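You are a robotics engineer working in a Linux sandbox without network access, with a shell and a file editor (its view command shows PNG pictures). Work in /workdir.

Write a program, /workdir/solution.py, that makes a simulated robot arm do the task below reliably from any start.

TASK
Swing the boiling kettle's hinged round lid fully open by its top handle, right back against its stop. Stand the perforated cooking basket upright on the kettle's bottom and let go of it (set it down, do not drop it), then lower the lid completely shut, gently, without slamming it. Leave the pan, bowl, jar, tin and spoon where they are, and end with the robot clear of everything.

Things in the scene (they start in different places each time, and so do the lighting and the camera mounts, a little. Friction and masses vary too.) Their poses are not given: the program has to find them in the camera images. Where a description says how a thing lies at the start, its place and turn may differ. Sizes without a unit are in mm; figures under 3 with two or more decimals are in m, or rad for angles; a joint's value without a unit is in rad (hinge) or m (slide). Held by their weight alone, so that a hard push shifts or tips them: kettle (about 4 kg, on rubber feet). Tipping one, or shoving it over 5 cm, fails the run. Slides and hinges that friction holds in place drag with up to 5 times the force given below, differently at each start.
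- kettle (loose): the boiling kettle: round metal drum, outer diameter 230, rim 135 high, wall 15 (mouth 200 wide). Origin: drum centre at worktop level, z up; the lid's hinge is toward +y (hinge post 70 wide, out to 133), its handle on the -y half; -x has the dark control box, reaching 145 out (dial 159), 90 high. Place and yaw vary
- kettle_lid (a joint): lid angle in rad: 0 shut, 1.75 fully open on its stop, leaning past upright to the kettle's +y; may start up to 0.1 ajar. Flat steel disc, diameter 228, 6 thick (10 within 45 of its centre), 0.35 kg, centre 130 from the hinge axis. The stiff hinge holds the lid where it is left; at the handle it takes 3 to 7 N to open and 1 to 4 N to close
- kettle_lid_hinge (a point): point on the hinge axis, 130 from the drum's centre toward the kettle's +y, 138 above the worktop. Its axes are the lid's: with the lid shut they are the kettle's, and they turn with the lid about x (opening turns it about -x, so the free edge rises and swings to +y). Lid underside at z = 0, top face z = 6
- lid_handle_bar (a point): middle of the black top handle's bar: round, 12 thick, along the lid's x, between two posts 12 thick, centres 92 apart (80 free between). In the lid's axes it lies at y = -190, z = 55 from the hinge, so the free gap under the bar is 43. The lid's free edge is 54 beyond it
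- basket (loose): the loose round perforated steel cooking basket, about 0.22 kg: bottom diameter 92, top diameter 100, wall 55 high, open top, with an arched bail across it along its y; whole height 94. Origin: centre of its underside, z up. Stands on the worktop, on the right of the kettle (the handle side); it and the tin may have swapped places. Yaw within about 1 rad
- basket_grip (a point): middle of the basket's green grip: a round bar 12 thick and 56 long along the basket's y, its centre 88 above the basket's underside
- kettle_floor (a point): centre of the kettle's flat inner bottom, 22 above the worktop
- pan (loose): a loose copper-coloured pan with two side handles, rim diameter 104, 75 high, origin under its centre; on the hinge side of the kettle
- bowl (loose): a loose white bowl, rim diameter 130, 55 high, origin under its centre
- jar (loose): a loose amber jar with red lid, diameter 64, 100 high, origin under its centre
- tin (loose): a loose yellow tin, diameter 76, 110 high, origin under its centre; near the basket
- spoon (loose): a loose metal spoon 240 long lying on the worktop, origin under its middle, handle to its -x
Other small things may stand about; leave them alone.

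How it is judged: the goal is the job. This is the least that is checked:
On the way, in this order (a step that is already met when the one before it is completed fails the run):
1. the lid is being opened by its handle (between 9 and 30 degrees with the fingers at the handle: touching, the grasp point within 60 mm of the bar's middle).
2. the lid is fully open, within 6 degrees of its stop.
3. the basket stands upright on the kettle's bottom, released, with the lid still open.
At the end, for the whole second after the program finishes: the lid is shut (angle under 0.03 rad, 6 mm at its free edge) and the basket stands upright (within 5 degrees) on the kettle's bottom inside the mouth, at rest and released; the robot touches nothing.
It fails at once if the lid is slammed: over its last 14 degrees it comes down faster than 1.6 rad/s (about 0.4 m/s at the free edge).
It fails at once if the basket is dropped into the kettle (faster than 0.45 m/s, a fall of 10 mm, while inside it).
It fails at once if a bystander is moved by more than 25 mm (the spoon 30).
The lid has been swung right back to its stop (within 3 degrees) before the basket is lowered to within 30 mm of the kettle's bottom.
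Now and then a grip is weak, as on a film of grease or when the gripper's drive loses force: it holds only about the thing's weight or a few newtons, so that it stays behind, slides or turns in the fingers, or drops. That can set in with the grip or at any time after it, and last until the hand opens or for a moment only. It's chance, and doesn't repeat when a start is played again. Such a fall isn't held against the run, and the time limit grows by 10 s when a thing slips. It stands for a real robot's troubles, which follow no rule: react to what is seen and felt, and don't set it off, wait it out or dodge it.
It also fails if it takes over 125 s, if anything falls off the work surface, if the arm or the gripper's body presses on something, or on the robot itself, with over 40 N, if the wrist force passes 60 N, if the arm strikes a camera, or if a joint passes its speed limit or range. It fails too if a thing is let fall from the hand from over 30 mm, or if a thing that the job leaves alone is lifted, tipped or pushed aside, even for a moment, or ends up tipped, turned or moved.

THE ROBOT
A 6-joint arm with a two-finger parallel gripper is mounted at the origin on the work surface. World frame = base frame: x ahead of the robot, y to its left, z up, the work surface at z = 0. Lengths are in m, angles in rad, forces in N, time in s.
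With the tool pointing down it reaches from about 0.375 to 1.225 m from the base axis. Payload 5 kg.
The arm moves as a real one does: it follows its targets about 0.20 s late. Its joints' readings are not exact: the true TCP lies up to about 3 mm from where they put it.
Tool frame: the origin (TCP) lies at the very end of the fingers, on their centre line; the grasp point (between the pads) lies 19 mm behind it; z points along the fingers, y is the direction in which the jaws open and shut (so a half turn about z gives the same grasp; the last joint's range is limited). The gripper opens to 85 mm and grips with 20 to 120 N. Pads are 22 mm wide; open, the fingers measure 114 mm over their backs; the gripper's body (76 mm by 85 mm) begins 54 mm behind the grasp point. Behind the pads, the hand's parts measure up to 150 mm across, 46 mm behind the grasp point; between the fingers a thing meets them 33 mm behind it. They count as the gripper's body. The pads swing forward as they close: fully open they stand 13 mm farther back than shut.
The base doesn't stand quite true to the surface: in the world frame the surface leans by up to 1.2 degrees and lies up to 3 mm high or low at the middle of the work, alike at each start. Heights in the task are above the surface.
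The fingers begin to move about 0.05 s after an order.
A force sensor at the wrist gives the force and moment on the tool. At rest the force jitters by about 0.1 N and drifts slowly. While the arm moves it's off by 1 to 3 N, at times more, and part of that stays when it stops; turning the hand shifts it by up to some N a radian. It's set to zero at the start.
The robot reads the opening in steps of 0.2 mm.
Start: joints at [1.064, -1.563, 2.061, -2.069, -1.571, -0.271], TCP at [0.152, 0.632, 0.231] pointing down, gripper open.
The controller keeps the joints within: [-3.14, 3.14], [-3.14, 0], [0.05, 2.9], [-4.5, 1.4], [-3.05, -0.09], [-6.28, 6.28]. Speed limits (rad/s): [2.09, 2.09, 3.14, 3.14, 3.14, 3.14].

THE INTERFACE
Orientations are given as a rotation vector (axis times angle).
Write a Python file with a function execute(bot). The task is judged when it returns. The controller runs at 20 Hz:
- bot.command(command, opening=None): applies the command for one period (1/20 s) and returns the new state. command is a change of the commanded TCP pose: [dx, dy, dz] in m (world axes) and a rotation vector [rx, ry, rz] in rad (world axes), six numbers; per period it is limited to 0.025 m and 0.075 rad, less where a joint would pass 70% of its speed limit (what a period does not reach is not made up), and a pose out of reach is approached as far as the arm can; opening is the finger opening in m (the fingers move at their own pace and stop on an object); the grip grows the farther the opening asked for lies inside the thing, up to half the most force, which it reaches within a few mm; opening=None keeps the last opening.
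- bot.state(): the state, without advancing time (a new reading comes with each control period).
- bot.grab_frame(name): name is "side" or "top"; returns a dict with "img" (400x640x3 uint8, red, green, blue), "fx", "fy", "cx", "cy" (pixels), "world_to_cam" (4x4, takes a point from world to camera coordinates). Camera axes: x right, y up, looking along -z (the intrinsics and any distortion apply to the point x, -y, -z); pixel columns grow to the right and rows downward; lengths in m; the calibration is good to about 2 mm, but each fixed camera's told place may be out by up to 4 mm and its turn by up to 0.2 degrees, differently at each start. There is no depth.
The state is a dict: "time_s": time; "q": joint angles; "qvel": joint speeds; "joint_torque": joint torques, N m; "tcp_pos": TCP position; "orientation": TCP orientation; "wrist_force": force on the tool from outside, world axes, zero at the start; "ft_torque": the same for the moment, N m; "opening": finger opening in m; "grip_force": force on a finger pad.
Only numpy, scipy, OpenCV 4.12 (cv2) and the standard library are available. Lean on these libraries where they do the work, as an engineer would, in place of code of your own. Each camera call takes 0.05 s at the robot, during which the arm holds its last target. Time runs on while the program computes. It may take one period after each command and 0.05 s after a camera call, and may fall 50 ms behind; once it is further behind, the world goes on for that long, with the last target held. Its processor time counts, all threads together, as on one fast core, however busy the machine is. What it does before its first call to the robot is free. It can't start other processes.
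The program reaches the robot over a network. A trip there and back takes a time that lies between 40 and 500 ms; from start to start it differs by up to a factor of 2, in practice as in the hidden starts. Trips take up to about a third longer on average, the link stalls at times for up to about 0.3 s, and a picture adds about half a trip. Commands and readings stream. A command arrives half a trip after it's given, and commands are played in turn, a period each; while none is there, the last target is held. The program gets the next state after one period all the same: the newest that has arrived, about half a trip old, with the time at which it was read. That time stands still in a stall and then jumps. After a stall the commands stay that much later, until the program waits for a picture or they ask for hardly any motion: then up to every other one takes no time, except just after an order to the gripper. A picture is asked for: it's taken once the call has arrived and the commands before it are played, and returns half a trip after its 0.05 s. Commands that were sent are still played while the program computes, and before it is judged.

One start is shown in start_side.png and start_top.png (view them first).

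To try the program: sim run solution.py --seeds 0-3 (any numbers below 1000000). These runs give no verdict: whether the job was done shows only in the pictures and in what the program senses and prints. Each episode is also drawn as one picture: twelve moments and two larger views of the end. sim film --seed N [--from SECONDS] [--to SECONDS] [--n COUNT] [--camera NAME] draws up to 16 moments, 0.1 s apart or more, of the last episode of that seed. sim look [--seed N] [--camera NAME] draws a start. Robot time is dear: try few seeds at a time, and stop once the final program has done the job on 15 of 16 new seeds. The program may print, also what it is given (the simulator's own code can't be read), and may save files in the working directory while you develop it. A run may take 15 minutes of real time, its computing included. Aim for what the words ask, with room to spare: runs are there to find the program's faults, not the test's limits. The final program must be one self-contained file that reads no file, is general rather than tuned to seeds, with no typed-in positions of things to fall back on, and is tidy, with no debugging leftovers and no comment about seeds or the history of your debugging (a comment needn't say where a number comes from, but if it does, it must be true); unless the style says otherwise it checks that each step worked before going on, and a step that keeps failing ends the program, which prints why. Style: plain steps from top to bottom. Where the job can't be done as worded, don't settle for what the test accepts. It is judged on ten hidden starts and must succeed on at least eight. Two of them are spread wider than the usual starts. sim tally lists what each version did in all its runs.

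View /workdir/start_side.png

View /workdir/start_top.png

```bash
cd /workdir; ls -la; sim --help; sim run --help; sim look --help; sim film --help; nproc; python3 -c "import matplotlib, PIL"; python3 -V
```

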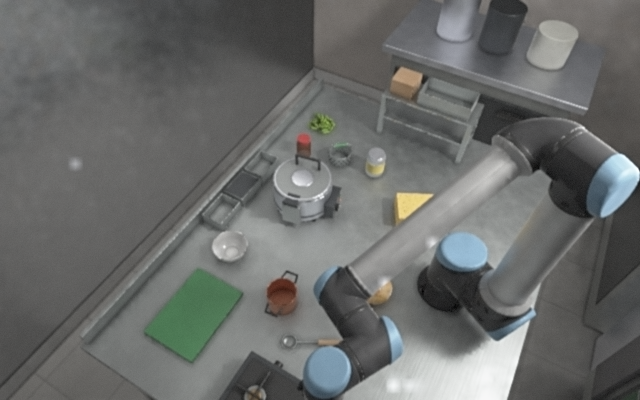

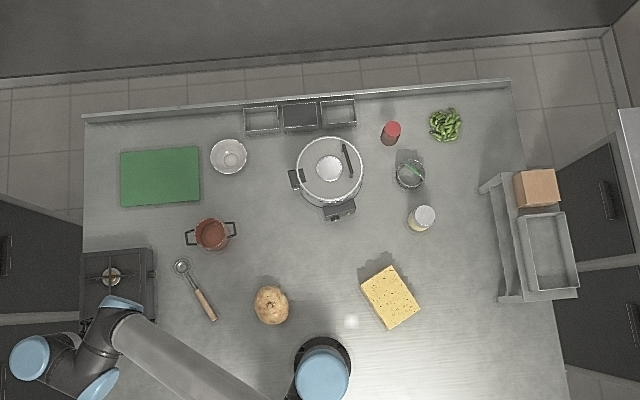

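```text
total 680
drwxr-xr-x  3 agent agent   4096 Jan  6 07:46 .
drwxr-xr-x 23 root  root    4096 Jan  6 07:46 ..
drwxr-xr-x  2 agent agent   4096 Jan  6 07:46 pics
-rw-r--r--  1 agent agent 322802 Jan  1  1970 start_side.png
-rw-r--r--  1 agent agent 358533 Jan  1  1970 start_top.png
usage: sim [-h] {run,look,film,tally} ...

positional arguments:
  {run,look,film,tally}

options:
  -h, --help            show this help message and exit
usage: sim run [-h] [--seeds SEEDS] [--film] program

positional arguments:
  program

options:
  -h, --help     show this help message and exit
  --seeds SEEDS
  --film
usage: sim look [-h] [--seed SEED] [--camera CAMERA]

options:
  -h, --help       show this help message and exit
  --seed SEED
  --camera CAMERA
usage: sim film [-h] [--seed SEED] [--from START] [--to STOP] [--n N]
                [--camera CAMERA]

options:
  -h, --help       show this help message and exit
  --seed SEED
  --from START
  --to STOP
  --n N
  --camera CAMERA
4
Python 3.13.15
Traceback (most recent call last):
  File "<string>", line 1, in <module>
    import matplotlib, PIL
ModuleNotFoundError: No module named 'matplotlib'
```

```bash
cd /workdir; mkdir -p data; cat > grab.py <<'E'
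import numpy as np, pickle, time, os
def execute(bot):
    s=bot.state(); print(s)
    fr={}
    for n in ("top","side"):
        fr[n]=[bot.grab_frame(n) for _ in range(2)]
        f=fr[n][0]
        print({k:v for k,v in f.items() if k!='img'}, np.linalg.inv(f['world_to_cam'])[:3,3], bot.state()['time_s'])
    k=len(os.listdir('/workdir/data'))
    pickle.dump(fr,open('/workdir/data/f%d.pkl'%k,'wb'))
E
sim run grab.py --seeds 0-1; ls data pics; sim look --seed 2; sim tally
```

```text
seed 0: ran (3.13 s)
  peaks (forces smoothed over 0.04 s; joint_speed as a share of its limit): {'wrist_N': 0.03, 'joint_speed': 0.0}
  printed:
    {'time_s': 0.0, 'q': array([ 1.06399871, -1.56330052,  2.06120256, -2.06879961, -1.57080048,
           -0.2710036 ]), 'qvel': array([ 0.0014618 , -0.00091022, -0.00328522, -0.00067372, -0.00265479,
           -0.00011304]), 'joint_torque': array([-6.19856749e-01, -4.23284092e+01, -4.14390404e+01, -4.13841470e+00,
           -4.34795398e-02,  7.90199125e-03]), 'tcp_pos': array([0.15186428, 0.63202918, 0.23134484]), 'orientation': array([-2.46728794e+00, -1.94470382e+00, -1.49218195e-04]), 'wrist_force': array([0., 0., 0.]), 'ft_torque': array([-3.54737009e-05, -4.99126304e-04,  3.01926692e-04]), 'grip_force': 0.0, 'opening': 0.08532000000000001}
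    {'fx': 465.21371592313375, 'fy': 465.21371592313375, 'cx': 318.59370713218294, 'cy': 203.44821091895273, 'world_to_cam': array([[-0.01937381, -0.99975516, -0.01069009, -0.02683103],
           [ 0.97917254, -0.0211341 ,  0.20192691, -0.55970218],
           [-0.2021034 , -0.00655535,  0.97934225, -1.53626978],
           [ 0.        ,  0.        ,  0.        ,  1.        ]])} [ 0.23703985 -0.04872405  1.61726601] 0.7917
    {'fx': 458.4749011623062, 'fy': 458.4749011623062, 'cx': 315.4135387668753, 'cy': 199.85341865109163, 'world_to_cam': array([[-0.87514971, -0.48347307,  0.01915125,  0.45316474],
           [ 0.38674056, -0.67516881,  0.62815509, -0.32295592],
           [-0.29076574,  0.55713631,  0.77785244, -1.64433214],
           [ 0.        ,  0.        ,  0.        ,  1.        ]])} [0.04337169 0.91716034 1.47323549] 1.6833
seed 1: ran (2.71 s)
  peaks (forces smoothed over 0.04 s; joint_speed as a share of its limit): {'wrist_N': 0.02, 'joint_speed': 0.0}
  printed:
    {'time_s': 0.0, 'q': array([ 1.06400032, -1.56329905,  2.06120032, -2.06880122, -1.57080002,
           -0.27099935]), 'qvel': array([-0.0005644 ,  0.00051811, -0.00285307,  0.0004238 ,  0.00298348,
            0.00244356]), 'joint_torque': array([-6.15553579e-01, -4.23544305e+01, -4.14292191e+01, -4.13546777e+00,
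           -2.15515437e-02,  1.84435806e-02]), 'tcp_pos': array([0.15186402, 0.63203106, 0.2313455 ]), 'orientation': array([-2.46728947e+00, -1.94469973e+00, -1.52375585e-04]), 'wrist_force': array([0., 0., 0.]), 'ft_torque': array([0.00578516, 0.00385655, 0.00217991]), 'grip_force': 0.0, 'opening': 0.08532000000000001}
    {'fx': 465.21371592313375, 'fy': 465.21371592313375, 'cx': 318.59370713218294, 'cy': 203.44821091895273, 'world_to_cam': array([[-0.0351314 , -0.99924223, -0.01675581, -0.00378494],
           [ 0.97758848, -0.03784278,  0.20709582, -0.55848871],
           [-0.20757297, -0.00910472,  0.97817716, -1.55861474],
           [ 0.        ,  0.        ,  0.        ,  1.        ]])} [ 0.22231287 -0.03910758  1.6401986 ] 0.5583
    {'fx': 458.4749011623062, 'fy': 458.4749011623062, 'cx': 315.4135387668753, 'cy': 199.85341865109163, 'world_to_cam': array([[-0.89150617, -0.45296423, -0.00633702,  0.46979547],
           [ 0.35000066, -0.69760369,  0.62517888, -0.29519073],
           [-0.28760439,  0.55513286,  0.78045577, -1.66572203],
           [ 0.        ,  0.        ,  0.        ,  1.        ]])} [0.04307353 0.93157144 1.48754649] 1.3167
2 run
data:
f0.pkl
f1.pkl

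pics:
picture: /workdir/pics/look_1.png
version 1, grab.py: 2 runs, on seeds 0-1; peak wrist force 0 N, highest fall 0 mm, largest shift of a thing to be left alone 0 mm
The program as it stands hasn't run.
```

```bash
cd /workdir; sed -i '/print/d' grab.py; sed -i 's/^    fr={}/    fr={}/' grab.py; sim run grab.py --seeds 2-19 | grep -c ran; ls data; cat > crop.py <<'E'
import pickle,cv2,numpy as np,sys
def proj(f,P):
    P=np.atleast_2d(P);c=P@f['world_to_cam'][:3,:3].T+f['world_to_cam'][:3,3]
    return np.c_[f['cx']+f['fx']*c[:,0]/-c[:,2],f['cy']-f['fy']*c[:,1]/-c[:,2]]
for cam in('top','side'):
    T=[]
    for k in range(20):
        f=pickle.load(open(f'data/f{k}.pkl','rb'))[cam][0]
        u,v=proj(f,[0.68,-0.15,0.08])[0].astype(int)
        T.append(cv2.resize(f['img'][v-80:v+80,u-100:u+100,::-1],None,fx=2,fy=2,interpolation=cv2.INTER_CUBIC))
    cv2.imwrite(f'pics/all_{cam}.png',np.vstack([np.hstack(T[i:i+4]) for i in range(0,20,4)]))
E
python3 crop.py
```

View /workdir/pics/all_top.png

View /workdir/pics/all_side.png

```text
18
f0.pkl
f1.pkl
f10.pkl
f11.pkl
f12.pkl
f13.pkl
f14.pkl
f15.pkl
f16.pkl
f17.pkl
f18.pkl
f19.pkl
f2.pkl
f3.pkl
f4.pkl
f5.pkl
f6.pkl
f7.pkl
f8.pkl
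f9.pkl
```

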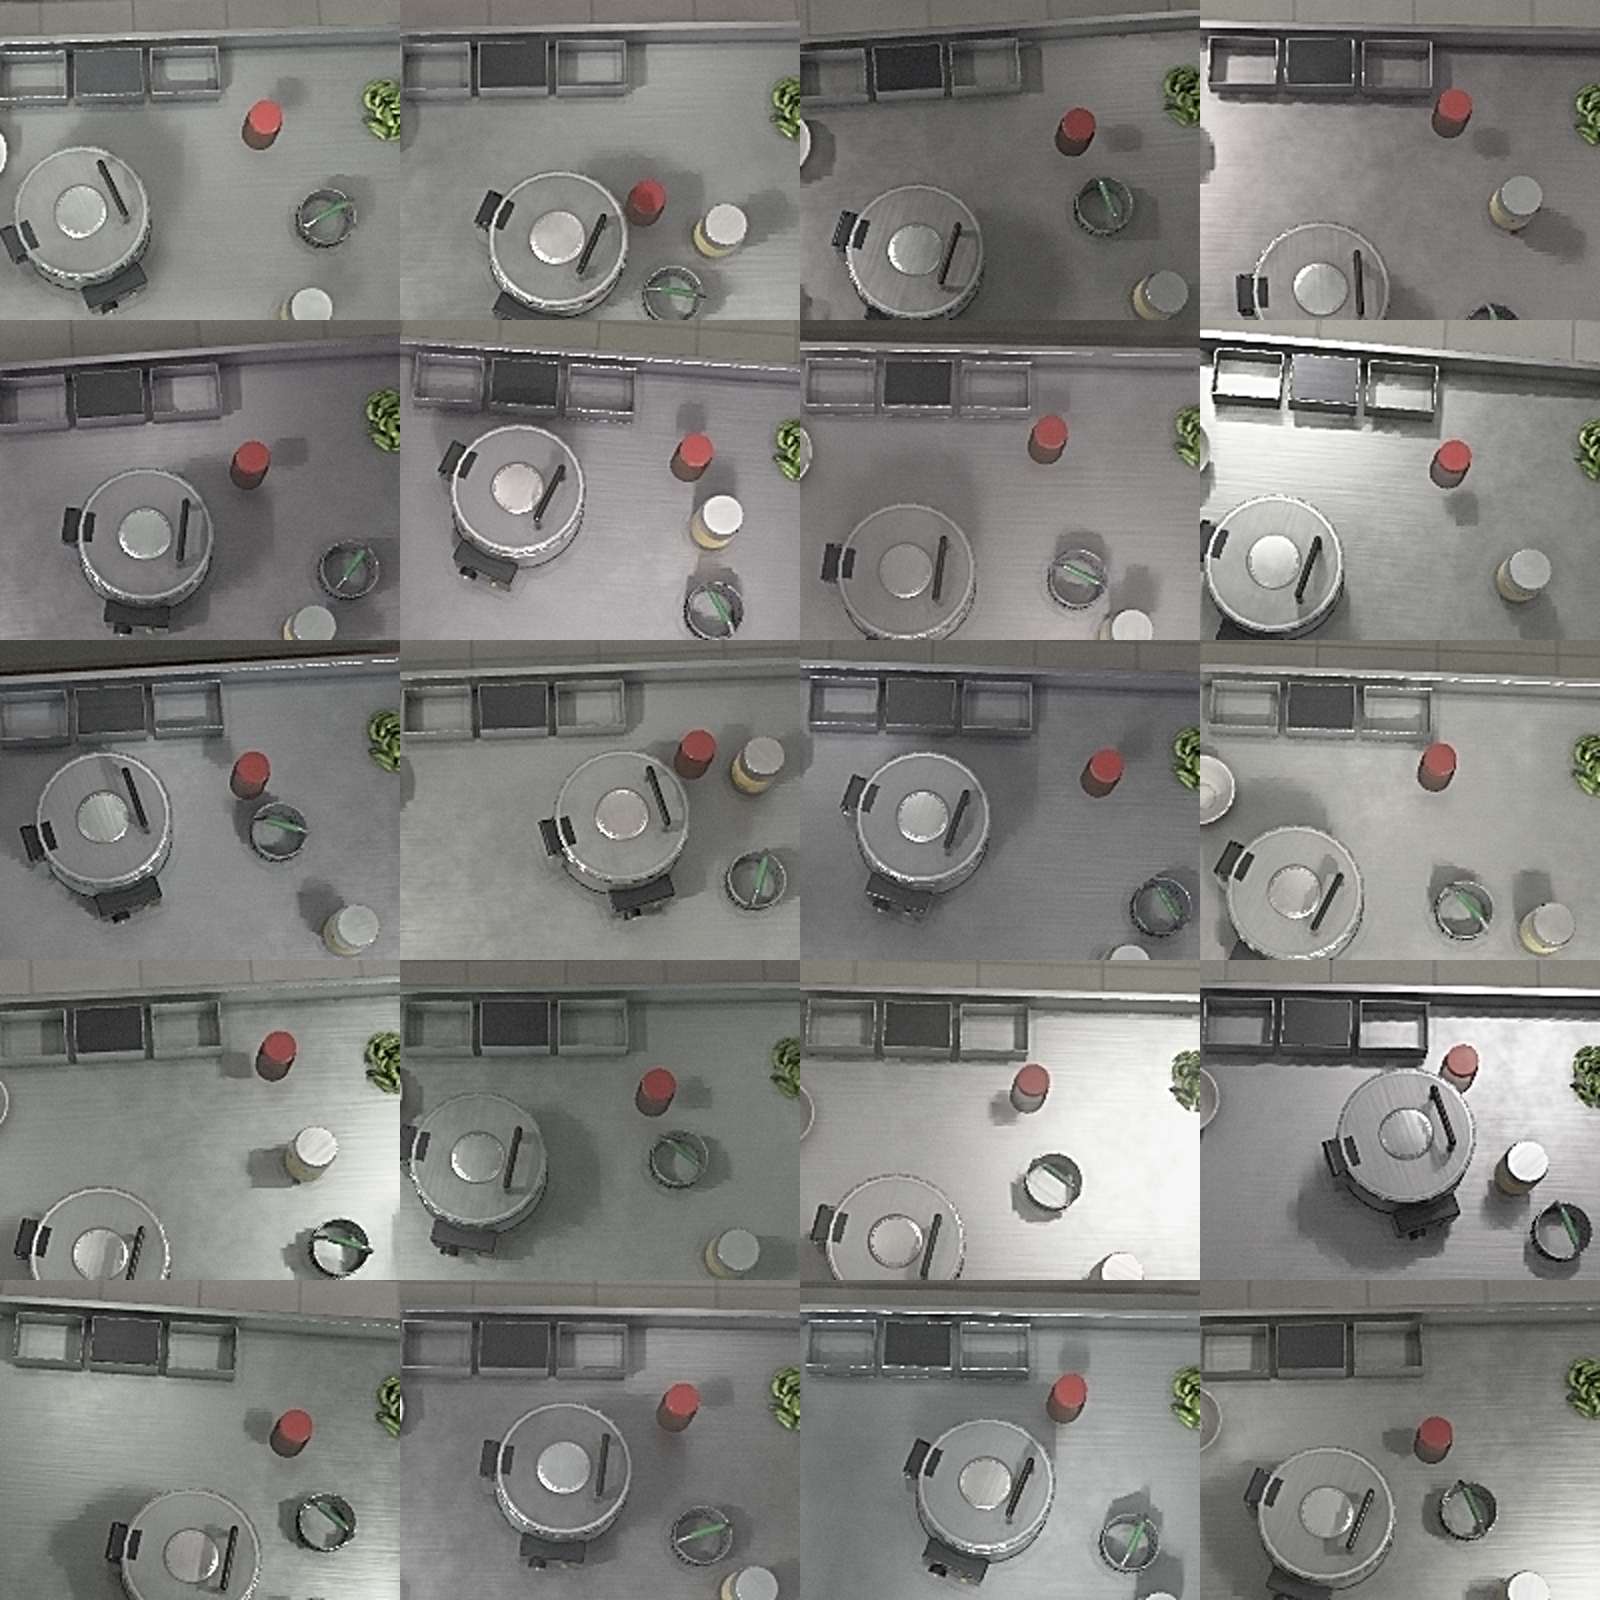

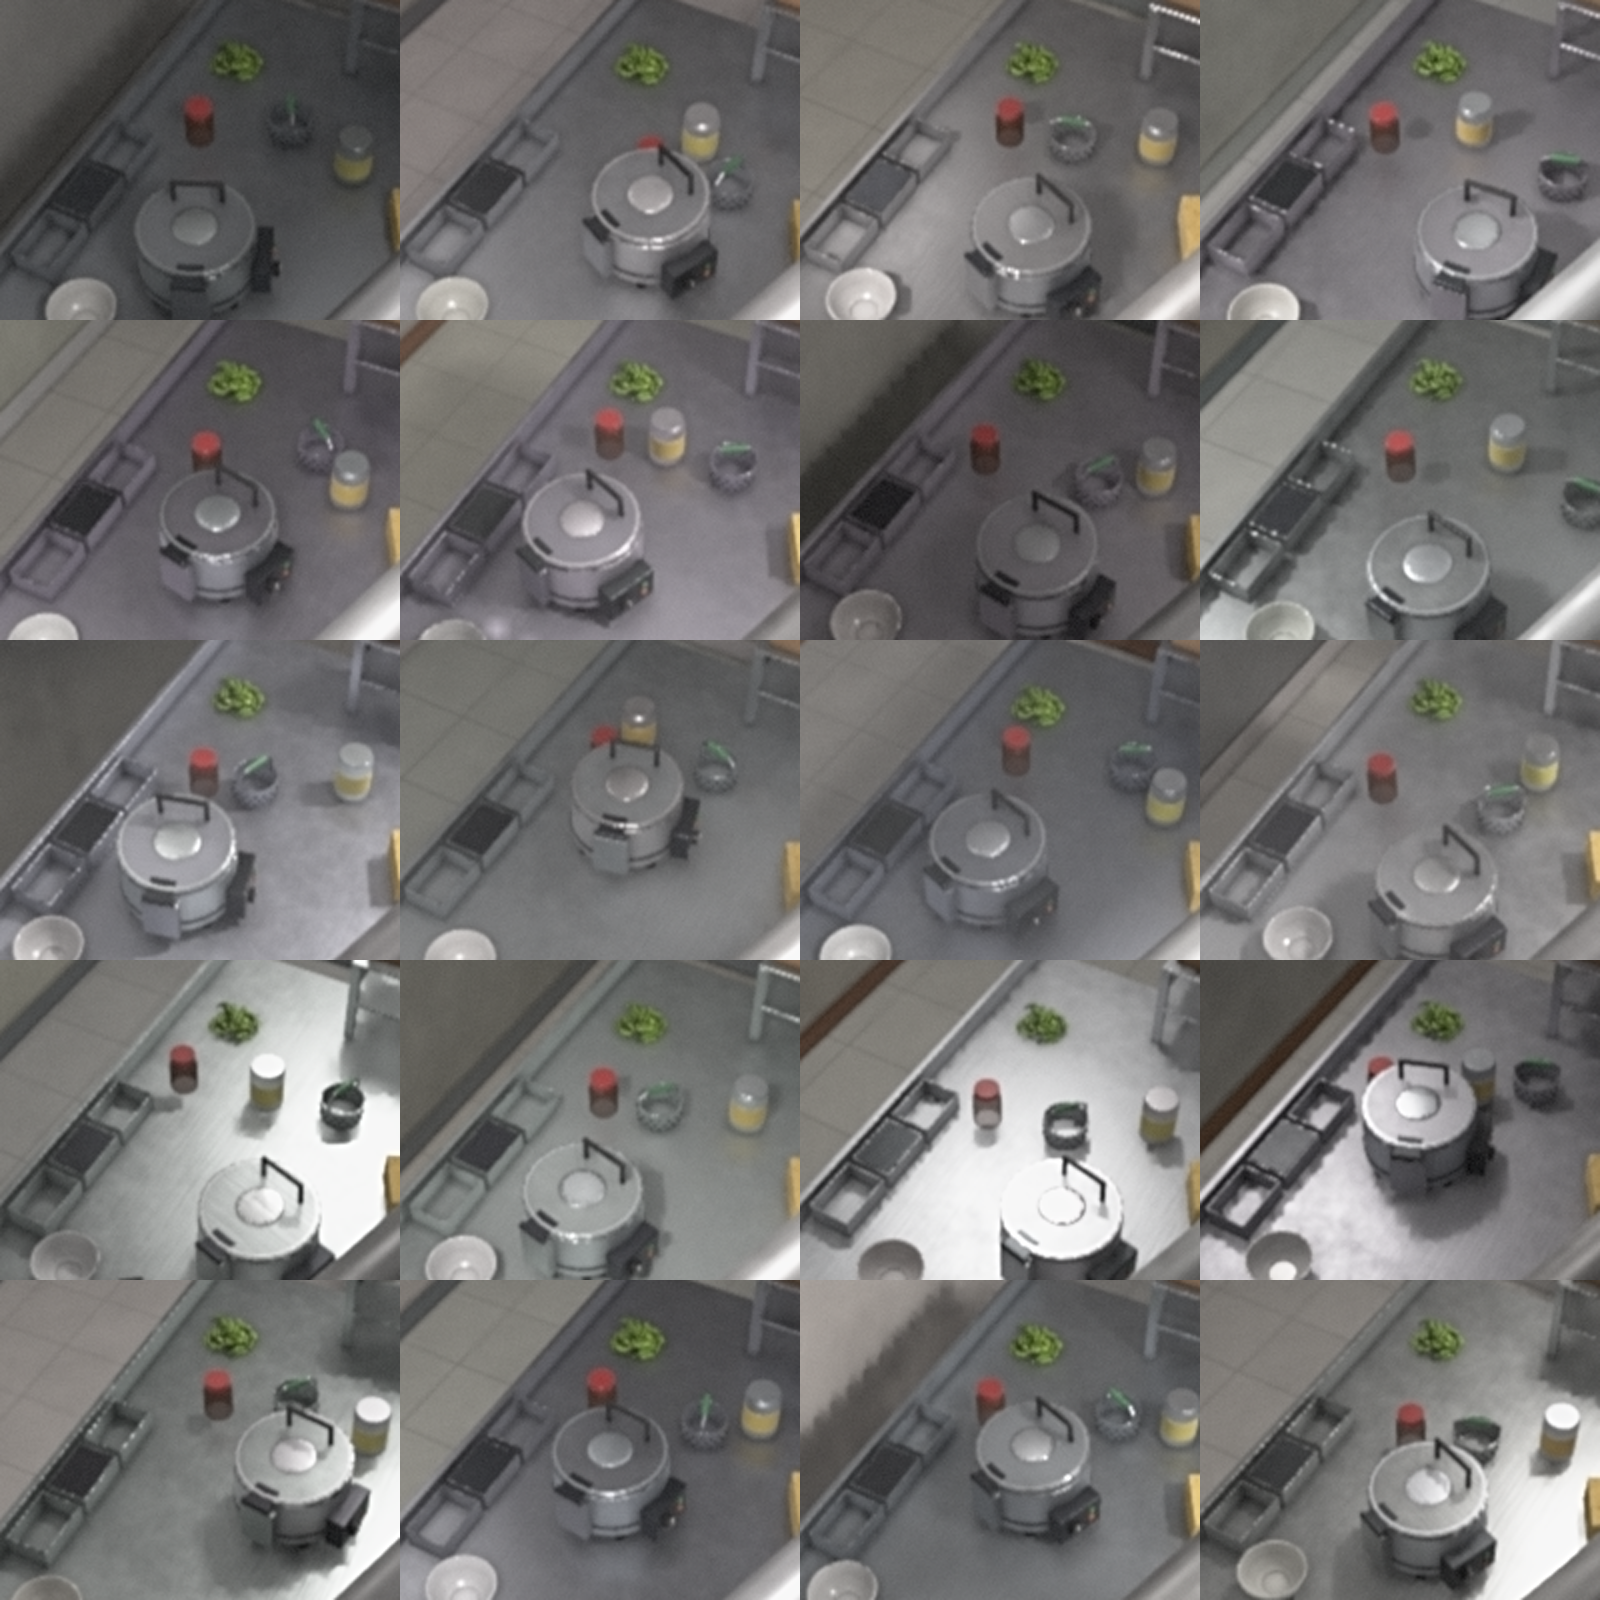

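```bash
cd /workdir; cat > z.py <<'E'
import pickle,cv2,numpy as np
from scipy.spatial.transform import Rotation as R
def proj(f,P):
    P=np.atleast_2d(P);c=P@f['world_to_cam'][:3,:3].T+f['world_to_cam'][:3,3]
    return np.c_[f['cx']+f['fx']*c[:,0]/-c[:,2],f['cy']-f['fy']*c[:,1]/-c[:,2]]
rows=[]
for k,P in((8,[.73,-.1,.1]),(17,[.67,-.15,.1]),(14,[.57,-.12,.1])):
    T=[]
    for cam in('top','side'):
        f=pickle.load(open(f'data/f{k}.pkl','rb'))[cam][0]
        u,v=proj(f,P)[0].astype(int)
        T.append(cv2.resize(f['img'][v-48:v+48,u-80:u+80,::-1],None,fx=5,fy=5,interpolation=cv2.INTER_CUBIC))
    rows.append(np.hstack(T))
cv2.imwrite('pics/z.png',np.vstack(rows))
def fk(q):
    d=[.1807,0,0,.17415,.11985,.11655];a=[0,-.6127,-.57155,0,0,0];al=[np.pi/2,0,0,np.pi/2,-np.pi/2,0]
    T=np.diag([-1,-1,1,1.]);o=[]
    for i in range(6):
        c,s,ca,sa=np.cos(q[i]),np.sin(q[i]),np.cos(al[i]),np.sin(al[i])
        T=T@np.array([[c,-s*ca,s*sa,a[i]*c],[s,c*ca,-c*sa,a[i]*s],[0,sa,ca,d[i]],[0,0,0,1]]);o.append(T)
    return o
for T in fk([1.064,-1.5633,2.0612,-2.0688,-1.5708,-.271]):print(T[:3,3].round(4))
print(T.round(3));print(R.from_rotvec([-2.46728794,-1.94470382,0]).as_matrix().round(3))
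E
python3 z.py
```

View /workdir/pics/z.png

```text
[0.     0.     0.1807]
[0.0022 0.004  0.7934]
[0.246  0.4431 0.5204]
[0.0937 0.5276 0.5204]
[0.1519 0.6324 0.5204]
[0.1519 0.6324 0.4039]
[[ 0.972 -0.234  0.     0.152]
 [-0.234 -0.972  0.     0.632]
 [ 0.    -0.    -1.     0.404]
 [ 0.     0.     0.     1.   ]]
[[ 0.234  0.972 -0.   ]
 [ 0.972 -0.234  0.   ]
 [ 0.    -0.    -1.   ]]
```

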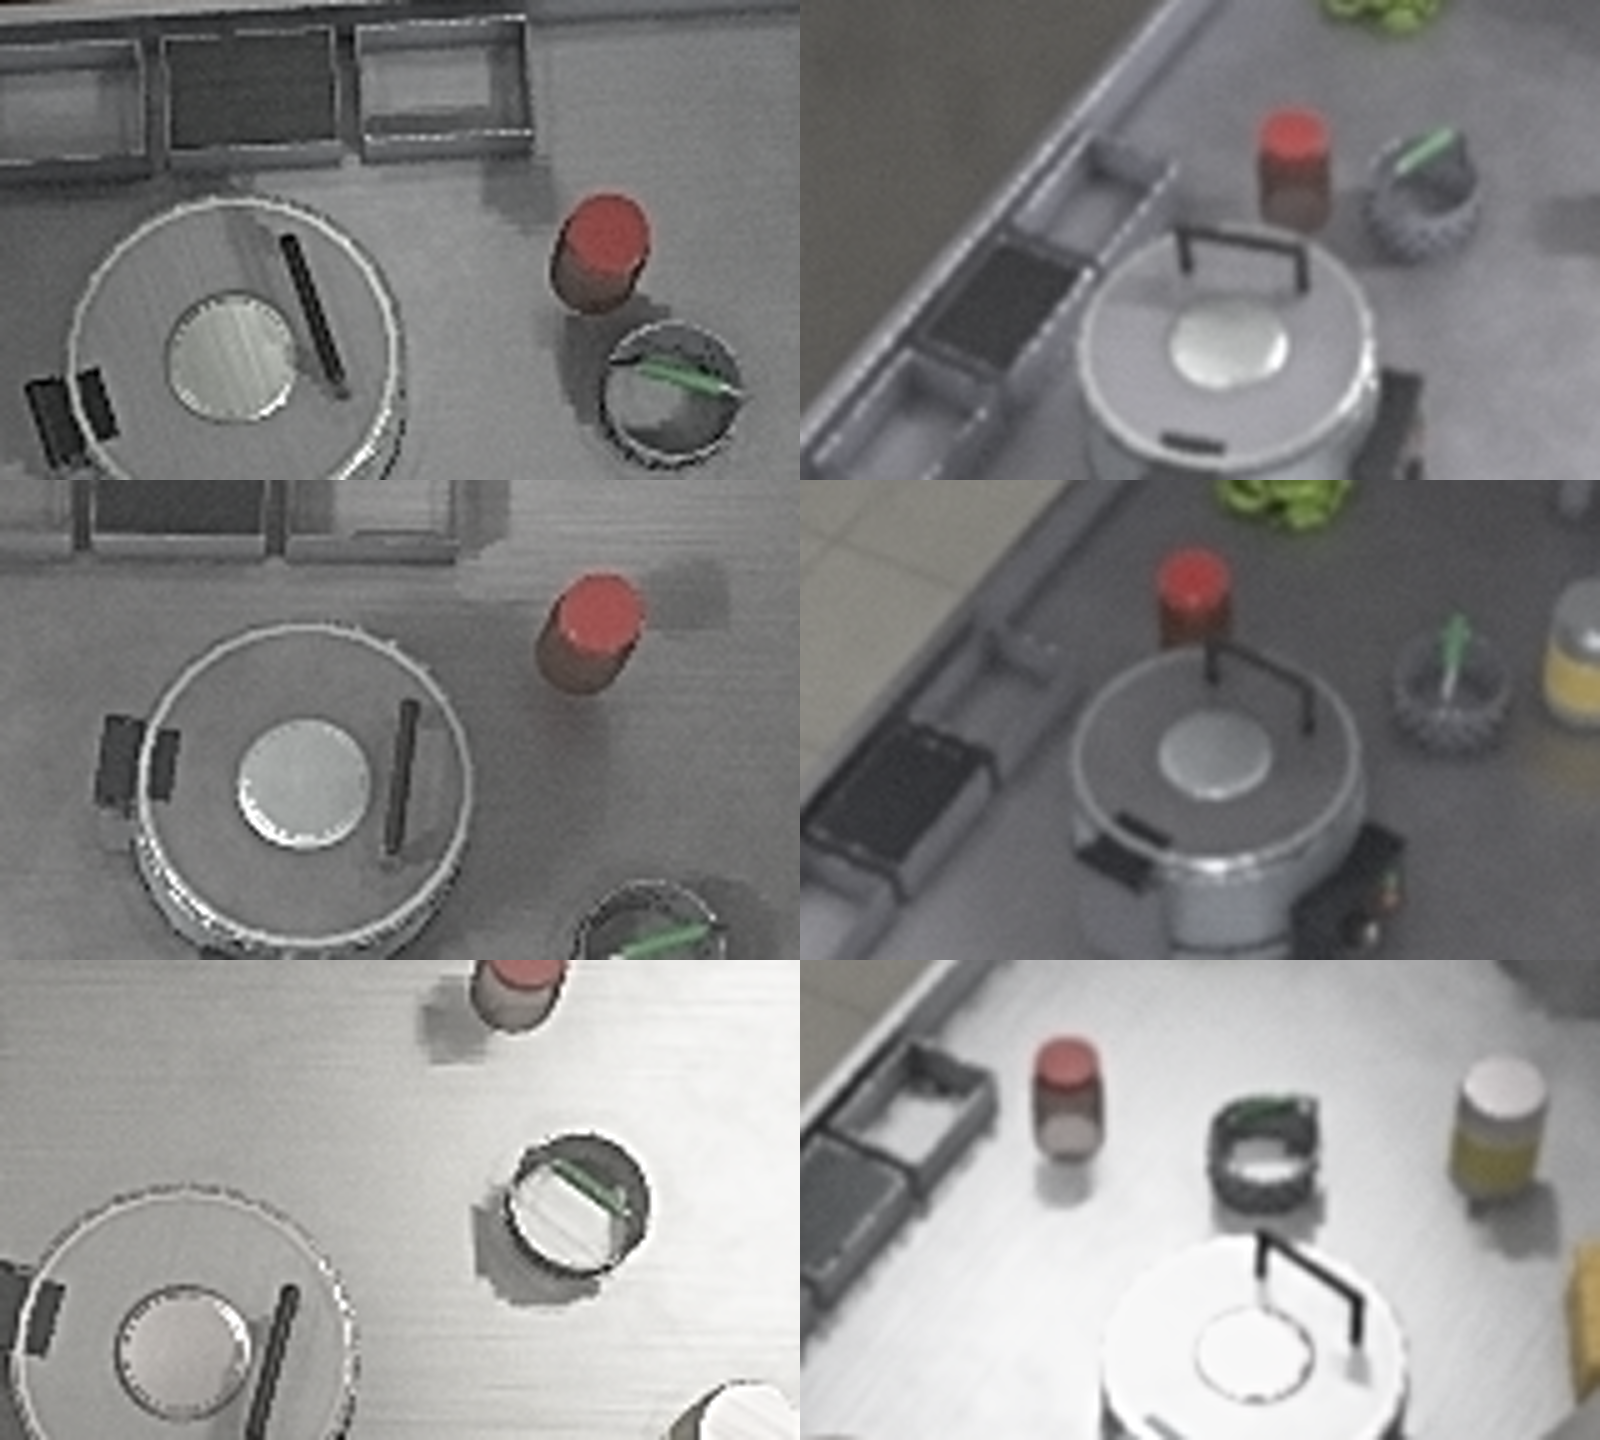

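```bash
cd /workdir; cat > per.py <<'E'
import cv2
import numpy as np
from scipy.ndimage import map_coordinates
from scipy.optimize import minimize
from scipy.spatial.transform import Rotation as Rot

HINGE = np.array([0.0, 0.130, 0.138])
BAR = np.array([0.0, -0.190, 0.055])
LID_CENTRE_Y = -0.130
GRIP_HEIGHT = 0.088
SEARCH_X, SEARCH_Y = (0.30, 1.05), (-0.70, 0.45)

class View:
    """One camera's picture (the mean of a few frames) with its calibration."""

    def __init__(self, frames):
        self.cal = frames[0]
        rgb = np.mean([f["img"] for f in frames], axis=0).astype(np.float32)
        self.grey = cv2.GaussianBlur(np.log(rgb.mean(axis=2) + 15), (0, 0), 0.7)
        r, g, b = cv2.split(cv2.GaussianBlur(rgb, (0, 0), 0.7))
        self.green = (g - np.maximum(r, b) - 0.5 * np.maximum(r - b, 0)) / (g + 30)

    def project(self, points):
        c, m = self.cal, self.cal["world_to_cam"]
        p = points @ m[:3, :3].T + m[:3, 3]
        return np.stack([c["cx"] - c["fx"] * p[..., 0] / p[..., 2],
                         c["cy"] + c["fy"] * p[..., 1] / p[..., 2]], axis=-1)

    def across(self, image, points, tangents, pixels):
        """The image on a line in space and a few pixels to either side of it."""
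        uv = self.project(points)
        t = self.project(points + 1e-3 * tangents) - uv
        n = t[..., ::-1] * [1, -1] * pixels / (np.linalg.norm(t, axis=-1, keepdims=True) + 1e-9)
        return [sample(image, uv + k * n) for k in (-1, 0, 1)]

def sample(image, uv):
    return map_coordinates(image, [uv[..., 1], uv[..., 0]], order=1, mode="nearest")

def segment(a, b, n):
    d = np.subtract(b, a)
    return np.linspace(a, b, n), np.tile(d / np.linalg.norm(d), (n, 1))

def circle(y, z, radius, n):
    a = np.linspace(0, 2 * np.pi, n, endpoint=False)
    c, s = np.cos(a), np.sin(a)
    return np.c_[radius * c, y + radius * s, z + 0 * a], np.c_[-s, c, 0 * a]

P=dict(rr=.111,rz=.007,ly=-.034,lz=.008)
def lid_lines():
  return dict(
  bar=segment(BAR - [0.046, 0, 0], BAR + [0.046, 0, 0], 20),
  p1=segment([-0.046, BAR[1], 0.018], [-0.046, BAR[1], 0.050], 6),
  p2=segment([0.046, BAR[1], 0.018], [0.046, BAR[1], 0.050], 6),
  leaf=segment([-0.02, P['ly'], P['lz']], [0.02, P['ly'], P['lz']], 6),
  bead=circle(LID_CENTRE_Y,P['rz'],P['rr'],60),
  boss=circle(LID_CENTRE_Y,.010,.045,30))
L=lid_lines()
def lid_frames(poses):
    yaw=Rot.from_euler('z',poses[:,3])
    return poses[:,:3]+yaw.apply(HINGE),(yaw*Rot.from_euler('x',-poses[:,4])).as_matrix().transpose(0,2,1)
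def lid_score(views,poses,parts=False):
    o,m=lid_frames(np.atleast_2d(poses))
    out={}
    for i,v in enumerate(views):
        for k,(p,t) in L.items():
            if k in('p1','p2') and i==0: continue
            a,c,b=v.across(v.grey,o[:,None]+p@m,t@m,dict(bead=2,boss=1,leaf=3).get(k,2.5))
            if k=='bead': r=np.tanh((c-(a+b)/2)/.2)
            elif k=='boss': r=np.tanh(abs(a-b)/.25)*.7
            else: r=np.tanh(((a+b)/2-c-.25*abs(a-b))/.6)*2.5
            out[i,k]=r.sum(1)
    return out if parts else sum(out.values())
def refine(score,start,steps):
    start,steps=np.array(start),np.array(steps)
    n=len(start)
    r=minimize(lambda u:-score((start+u*steps)[None])[0],np.zeros(n),method='Nelder-Mead',options=dict(initial_simplex=np.vstack([np.zeros(n),np.eye(n)]),xatol=.03,fatol=1.,maxfev=400))
    return start+r.x*steps,-r.fun
def plan_view(view,image,z,cell):
    x,y=np.meshgrid(np.arange(*SEARCH_X,cell),np.arange(*SEARCH_Y,cell),indexing='ij')
    pts=np.stack([x,y,z+0*x],-1)
    return pts,sample(image,view.project(pts))
def peaks(m,n,size):
    idx=np.argwhere(m==cv2.dilate(m,np.ones((size,size))))
    return [tuple(i) for i in idx[np.argsort(-m[tuple(idx.T)])[:n]]]
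def grid(*axes):
    return np.stack(np.meshgrid(*axes,indexing='ij'),-1).reshape(-1,len(axes))
def find_kettle(views):
    cell=.003
    pts,g=plan_view(views[0],views[0].grey,.148,cell)
    gx,gy=np.gradient(g)
    n=gx**2+gy**2+.03**2
    u=np.arange(-42,43)*cell
    x,y=np.meshgrid(u,u,indexing='ij');r=np.hypot(x,y)+1e-9
    ring=np.exp(-((r-.111)/.006)**2)+1.5*np.exp(-((r-.045)/.004)**2)
    vote=cv2.filter2D((gx**2-gy**2)/n,-1,ring*(x*x-y*y)/r**2)+cv2.filter2D(2*gx*gy/n,-1,ring*2*x*y/r**2)
    c=np.vstack([grid([pts[i][0]],[pts[i][1]],[-.006,0,.006],np.arange(-1.5,1.5,.06),[0,.03,.06,.09]) for i in peaks(vote,3,15)])
    s=lid_score(views,c)
    return refine(lambda p:lid_score(views,p),c[s.argmax()],[.003,.003,.003,.03,.02])
def grip_score(views,poses):
    d=np.c_[-np.sin(poses[:,3]),np.cos(poses[:,3]),0*poses[:,3]][:,None]
    p=poses[:,None,:3]+np.linspace(-.028,.028,15)[:,None]*d
    out=[]
    for v in views:
        a,c,b=v.across(v.green,p,d,3.5)
        out.append((c-np.maximum(a,b)*.5-.25*(a+b)).mean(1))
    return sum(out)*100
def find_grip(views):
    pts,g=plan_view(views[0],views[0].green,GRIP_HEIGHT,.003)
    g=cv2.GaussianBlur(g,(0,0),1.5)-cv2.GaussianBlur(np.maximum(g,0),(0,0),6)
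    o=np.arange(-.012,.0121,.004)
    c=np.vstack([grid(pts[i][0]+o,pts[i][1]+o,[GRIP_HEIGHT],np.arange(-1.57,1.57,.2)) for i in peaks(g,6,15)])
    s=grip_score(views,c)
    return refine(lambda p:grip_score(views,p),c[s.argmax()],[.003,.003,.003,.1])
E
cat > t.py <<'E'
from per import *
import pickle,time
np.set_printoptions(precision=4,suppress=True,linewidth=200)
T=[];K=[];G=[]
for k in range(20):
    d=pickle.load(open(f'data/f{k}.pkl','rb'));V=[View(d[c]) for c in('top','side')]
    t=time.time();p,s=find_kettle(V);t1=time.time();g,gs=find_grip(V);t2=time.time()
    K.append(p);G.append(g)
    print(k,p,round(s),np.array([x[0] for x in lid_score(V,p,True).values()]).round(),g,round(gs,1),round(t1-t,2),round(t2-t1,2))
    o,m=lid_frames(p[None])
    for v in V:
        im=cv2.resize(v.cal['img'][...,::-1],None,fx=4,fy=4,interpolation=cv2.INTER_CUBIC)
        Q=np.vstack([o+l[0]@m[0] for l in L.values()]+[g[:3]+np.linspace(-.028,.028,5)[:,None]*[-np.sin(g[3]),np.cos(g[3]),0]])
        for q in v.project(Q): cv2.circle(im,tuple(((q+.5)*4-.5).round().astype(int)),1,(0,0,255),-1)
        u,w=(v.project((p[:3]+[0,0,.14])*.6+g[:3]*.4)*4).astype(int)
        T.append(cv2.getRectSubPix(im,(660,440) ,(int(u),int(w))) if v is V[0] else cv2.getRectSubPix(im,(440,440),(int(u),int(w))))
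for j in range(2):
  cv2.imwrite(f'pics/fit{j}.png',np.vstack([np.hstack(T[i:i+4]) for i in range(j*20,j*20+20,4)]))
K=np.array(K);G=np.array(G)
for A,z in((K[:,:2],K[:,2]),(G[:,:2],G[:,2]-.088),(np.r_[K[:,:2],G[:,:2]],np.r_[K[:,2],G[:,2]-.088])):
    A=np.c_[A-[.65,-.1],np.ones(len(A))];c=np.linalg.lstsq(A,z)[0];print(c,(A@c-z).std())
E
python3 t.py
```

View /workdir/pics/fit0.png

```text
0 [0.5858 0.0566 0.0123 0.3691 0.0236] 106 [38.  8.  5. 10. 14.  6.  5.  6.  8.  7.] [ 0.5782 -0.3625  0.1039  0.4775] 13.8 0.21 0.06
1 [ 0.5303 -0.0706  0.0007 -0.4624  0.0693] 138 [26. 12. 21. 14. 27.  7.  5.  7.  9.  9.] [ 0.456  -0.2781  0.0587 -0.1844] 15.0 0.19 0.05
2 [ 0.5249  0.0059 -0.0037 -0.3567  0.0234] 135 [40. 11. 13. 11. 18.  6.  6. 10. 13.  7.] [ 0.6003 -0.3287  0.0773 -1.2763] 12.8 0.17 0.06
3 [ 0.4474 -0.0189  0.0004  0.0434  0.0355] 138 [36. 11. 16. 12. 17.  7.  7.  9. 18.  5.] [ 0.3881 -0.3118  0.0911 -1.2624] 17.3 0.19 0.04
4 [ 0.5881 -0.0462  0.0005 -0.1782 -0.0364] 134 [38. 11.  9. 11. 14.  6.  4. 10. 20. 12.] [ 0.5184 -0.397   0.0816  0.8384] 17.1 0.17 0.05
5 [ 0.6456 -0.0115 -0.0183 -0.3986  0.098 ] 134 [32. 11. 13. 12. 23.  8.  6.  9. 12.  7.] [ 0.4761 -0.36    0.082  -1.0049] 16.7 0.19 0.05
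6 [ 0.5149  0.0038 -0.0024 -0.1191  0.1065] 127 [28.  9.  8.  8. 29. 10.  8.  9. 13.  5.] [ 0.5198 -0.2858  0.0928 -0.4254] 16.0 0.17 0.05
7 [ 0.515   0.0478 -0.0049 -0.257   0.0151] 142 [39. 11. 14. 10.  9.  8.  7. 10. 22. 11.] [ 0.3341 -0.3095  0.0836 -1.6288] 12.6 0.18 0.04
8 [0.6393 0.0164 0.007  0.2656 0.0516] 139 [33. 10. 10.  9. 23.  7.  8.  9. 21.  9.] [ 0.6281 -0.2882  0.0842 -0.3332] 13.5 0.22 0.05
9 [ 0.6387 -0.1781 -0.0102  0.245  -0.0085] 139 [40. 12. 25. 11. 11.  7.  6.  8. 12.  7.] [ 0.5413 -0.4172  0.0688  1.2332] 15.2 0.19 0.05
10 [ 0.6359 -0.0156 -0.0146 -0.319   0.0404] 121 [27. 10. 20. 12. 12.  4.  3.  7. 15. 10.] [ 0.5099 -0.4371  0.0742 -1.0392] 13.2 0.18 0.06
11 [ 0.5121  0.0208 -0.0056 -0.4313  0.0279] 119 [40.  9.  1.  7. 22.  7.  5.  9. 13.  6.] [ 0.5023 -0.2651  0.0972 -0.808 ] 15.2 0.24 0.05
12 [ 0.4538  0.0316 -0.0012 -0.287   0.0644] 161 [36. 12. 17. 11. 35. 13.  8.  9. 12.  7.] [ 0.4549 -0.3721  0.0911 -0.3243] 11.8 0.21 0.06
13 [ 0.5993  0.0604  0.0027 -0.2436 -0.0051] 121 [32. 11.  1. 10. 28.  7.  7.  9. 10.  6.] [ 0.6245 -0.2935  0.0715 -0.6829] 11.1 0.23 0.05
14 [ 0.4541  0.023   0.     -0.2468  0.0329] 135 [30. 10.  0. 11. 37. 13. 11.  3. 14.  5.] [ 0.5894 -0.2508  0.0769 -0.6605] 10.2 0.17 0.05
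15 [ 0.6377 -0.1472  0.0248  0.3393 -0.0642] 178 [40. -1. 25. 13. 26. 12. 13.  6. 32. 12.] [ 0.4997 -0.4333  0.0916 -1.1682] 14.1 0.2 0.04
16 [ 0.4739 -0.1411  0.0005 -0.1411  0.0678] 155 [38.  9. 15.  9. 30. 12.  9.  8. 20.  5.] [ 0.5632 -0.3756  0.0931 -0.6581] 10.0 0.21 0.04
17 [ 0.6234 -0.0844  0.0128 -0.1307 -0.0135] 108 [22.  7. 11.  7. 13.  5.  5.  8. 18. 13.] [ 0.5316 -0.3338  0.082   0.4064] 12.4 0.19 0.06
18 [ 0.594  -0.1234 -0.0109 -0.3761  0.0936] 132 [31. 12.  3. 12. 27.  9.  7.  9. 16.  6.] [ 0.5186 -0.379   0.0792  1.119 ] 15.8 0.19 0.05
19 [ 0.5505 -0.021   0.0063 -0.401   0.0345] 136 [26.  6. 14. 10. 33. 12.  9.  6. 11.  8.] [ 0.5659 -0.2669  0.0911 -1.2126] 13.5 0.2 0.04
[ 0.0034 -0.0088  0.0007] 0.009652872433676803
[-0.0067  0.0025 -0.0047] 0.010455674516098554
[ 0.002   0.0108 -0.0012] 0.010136102332523097
```

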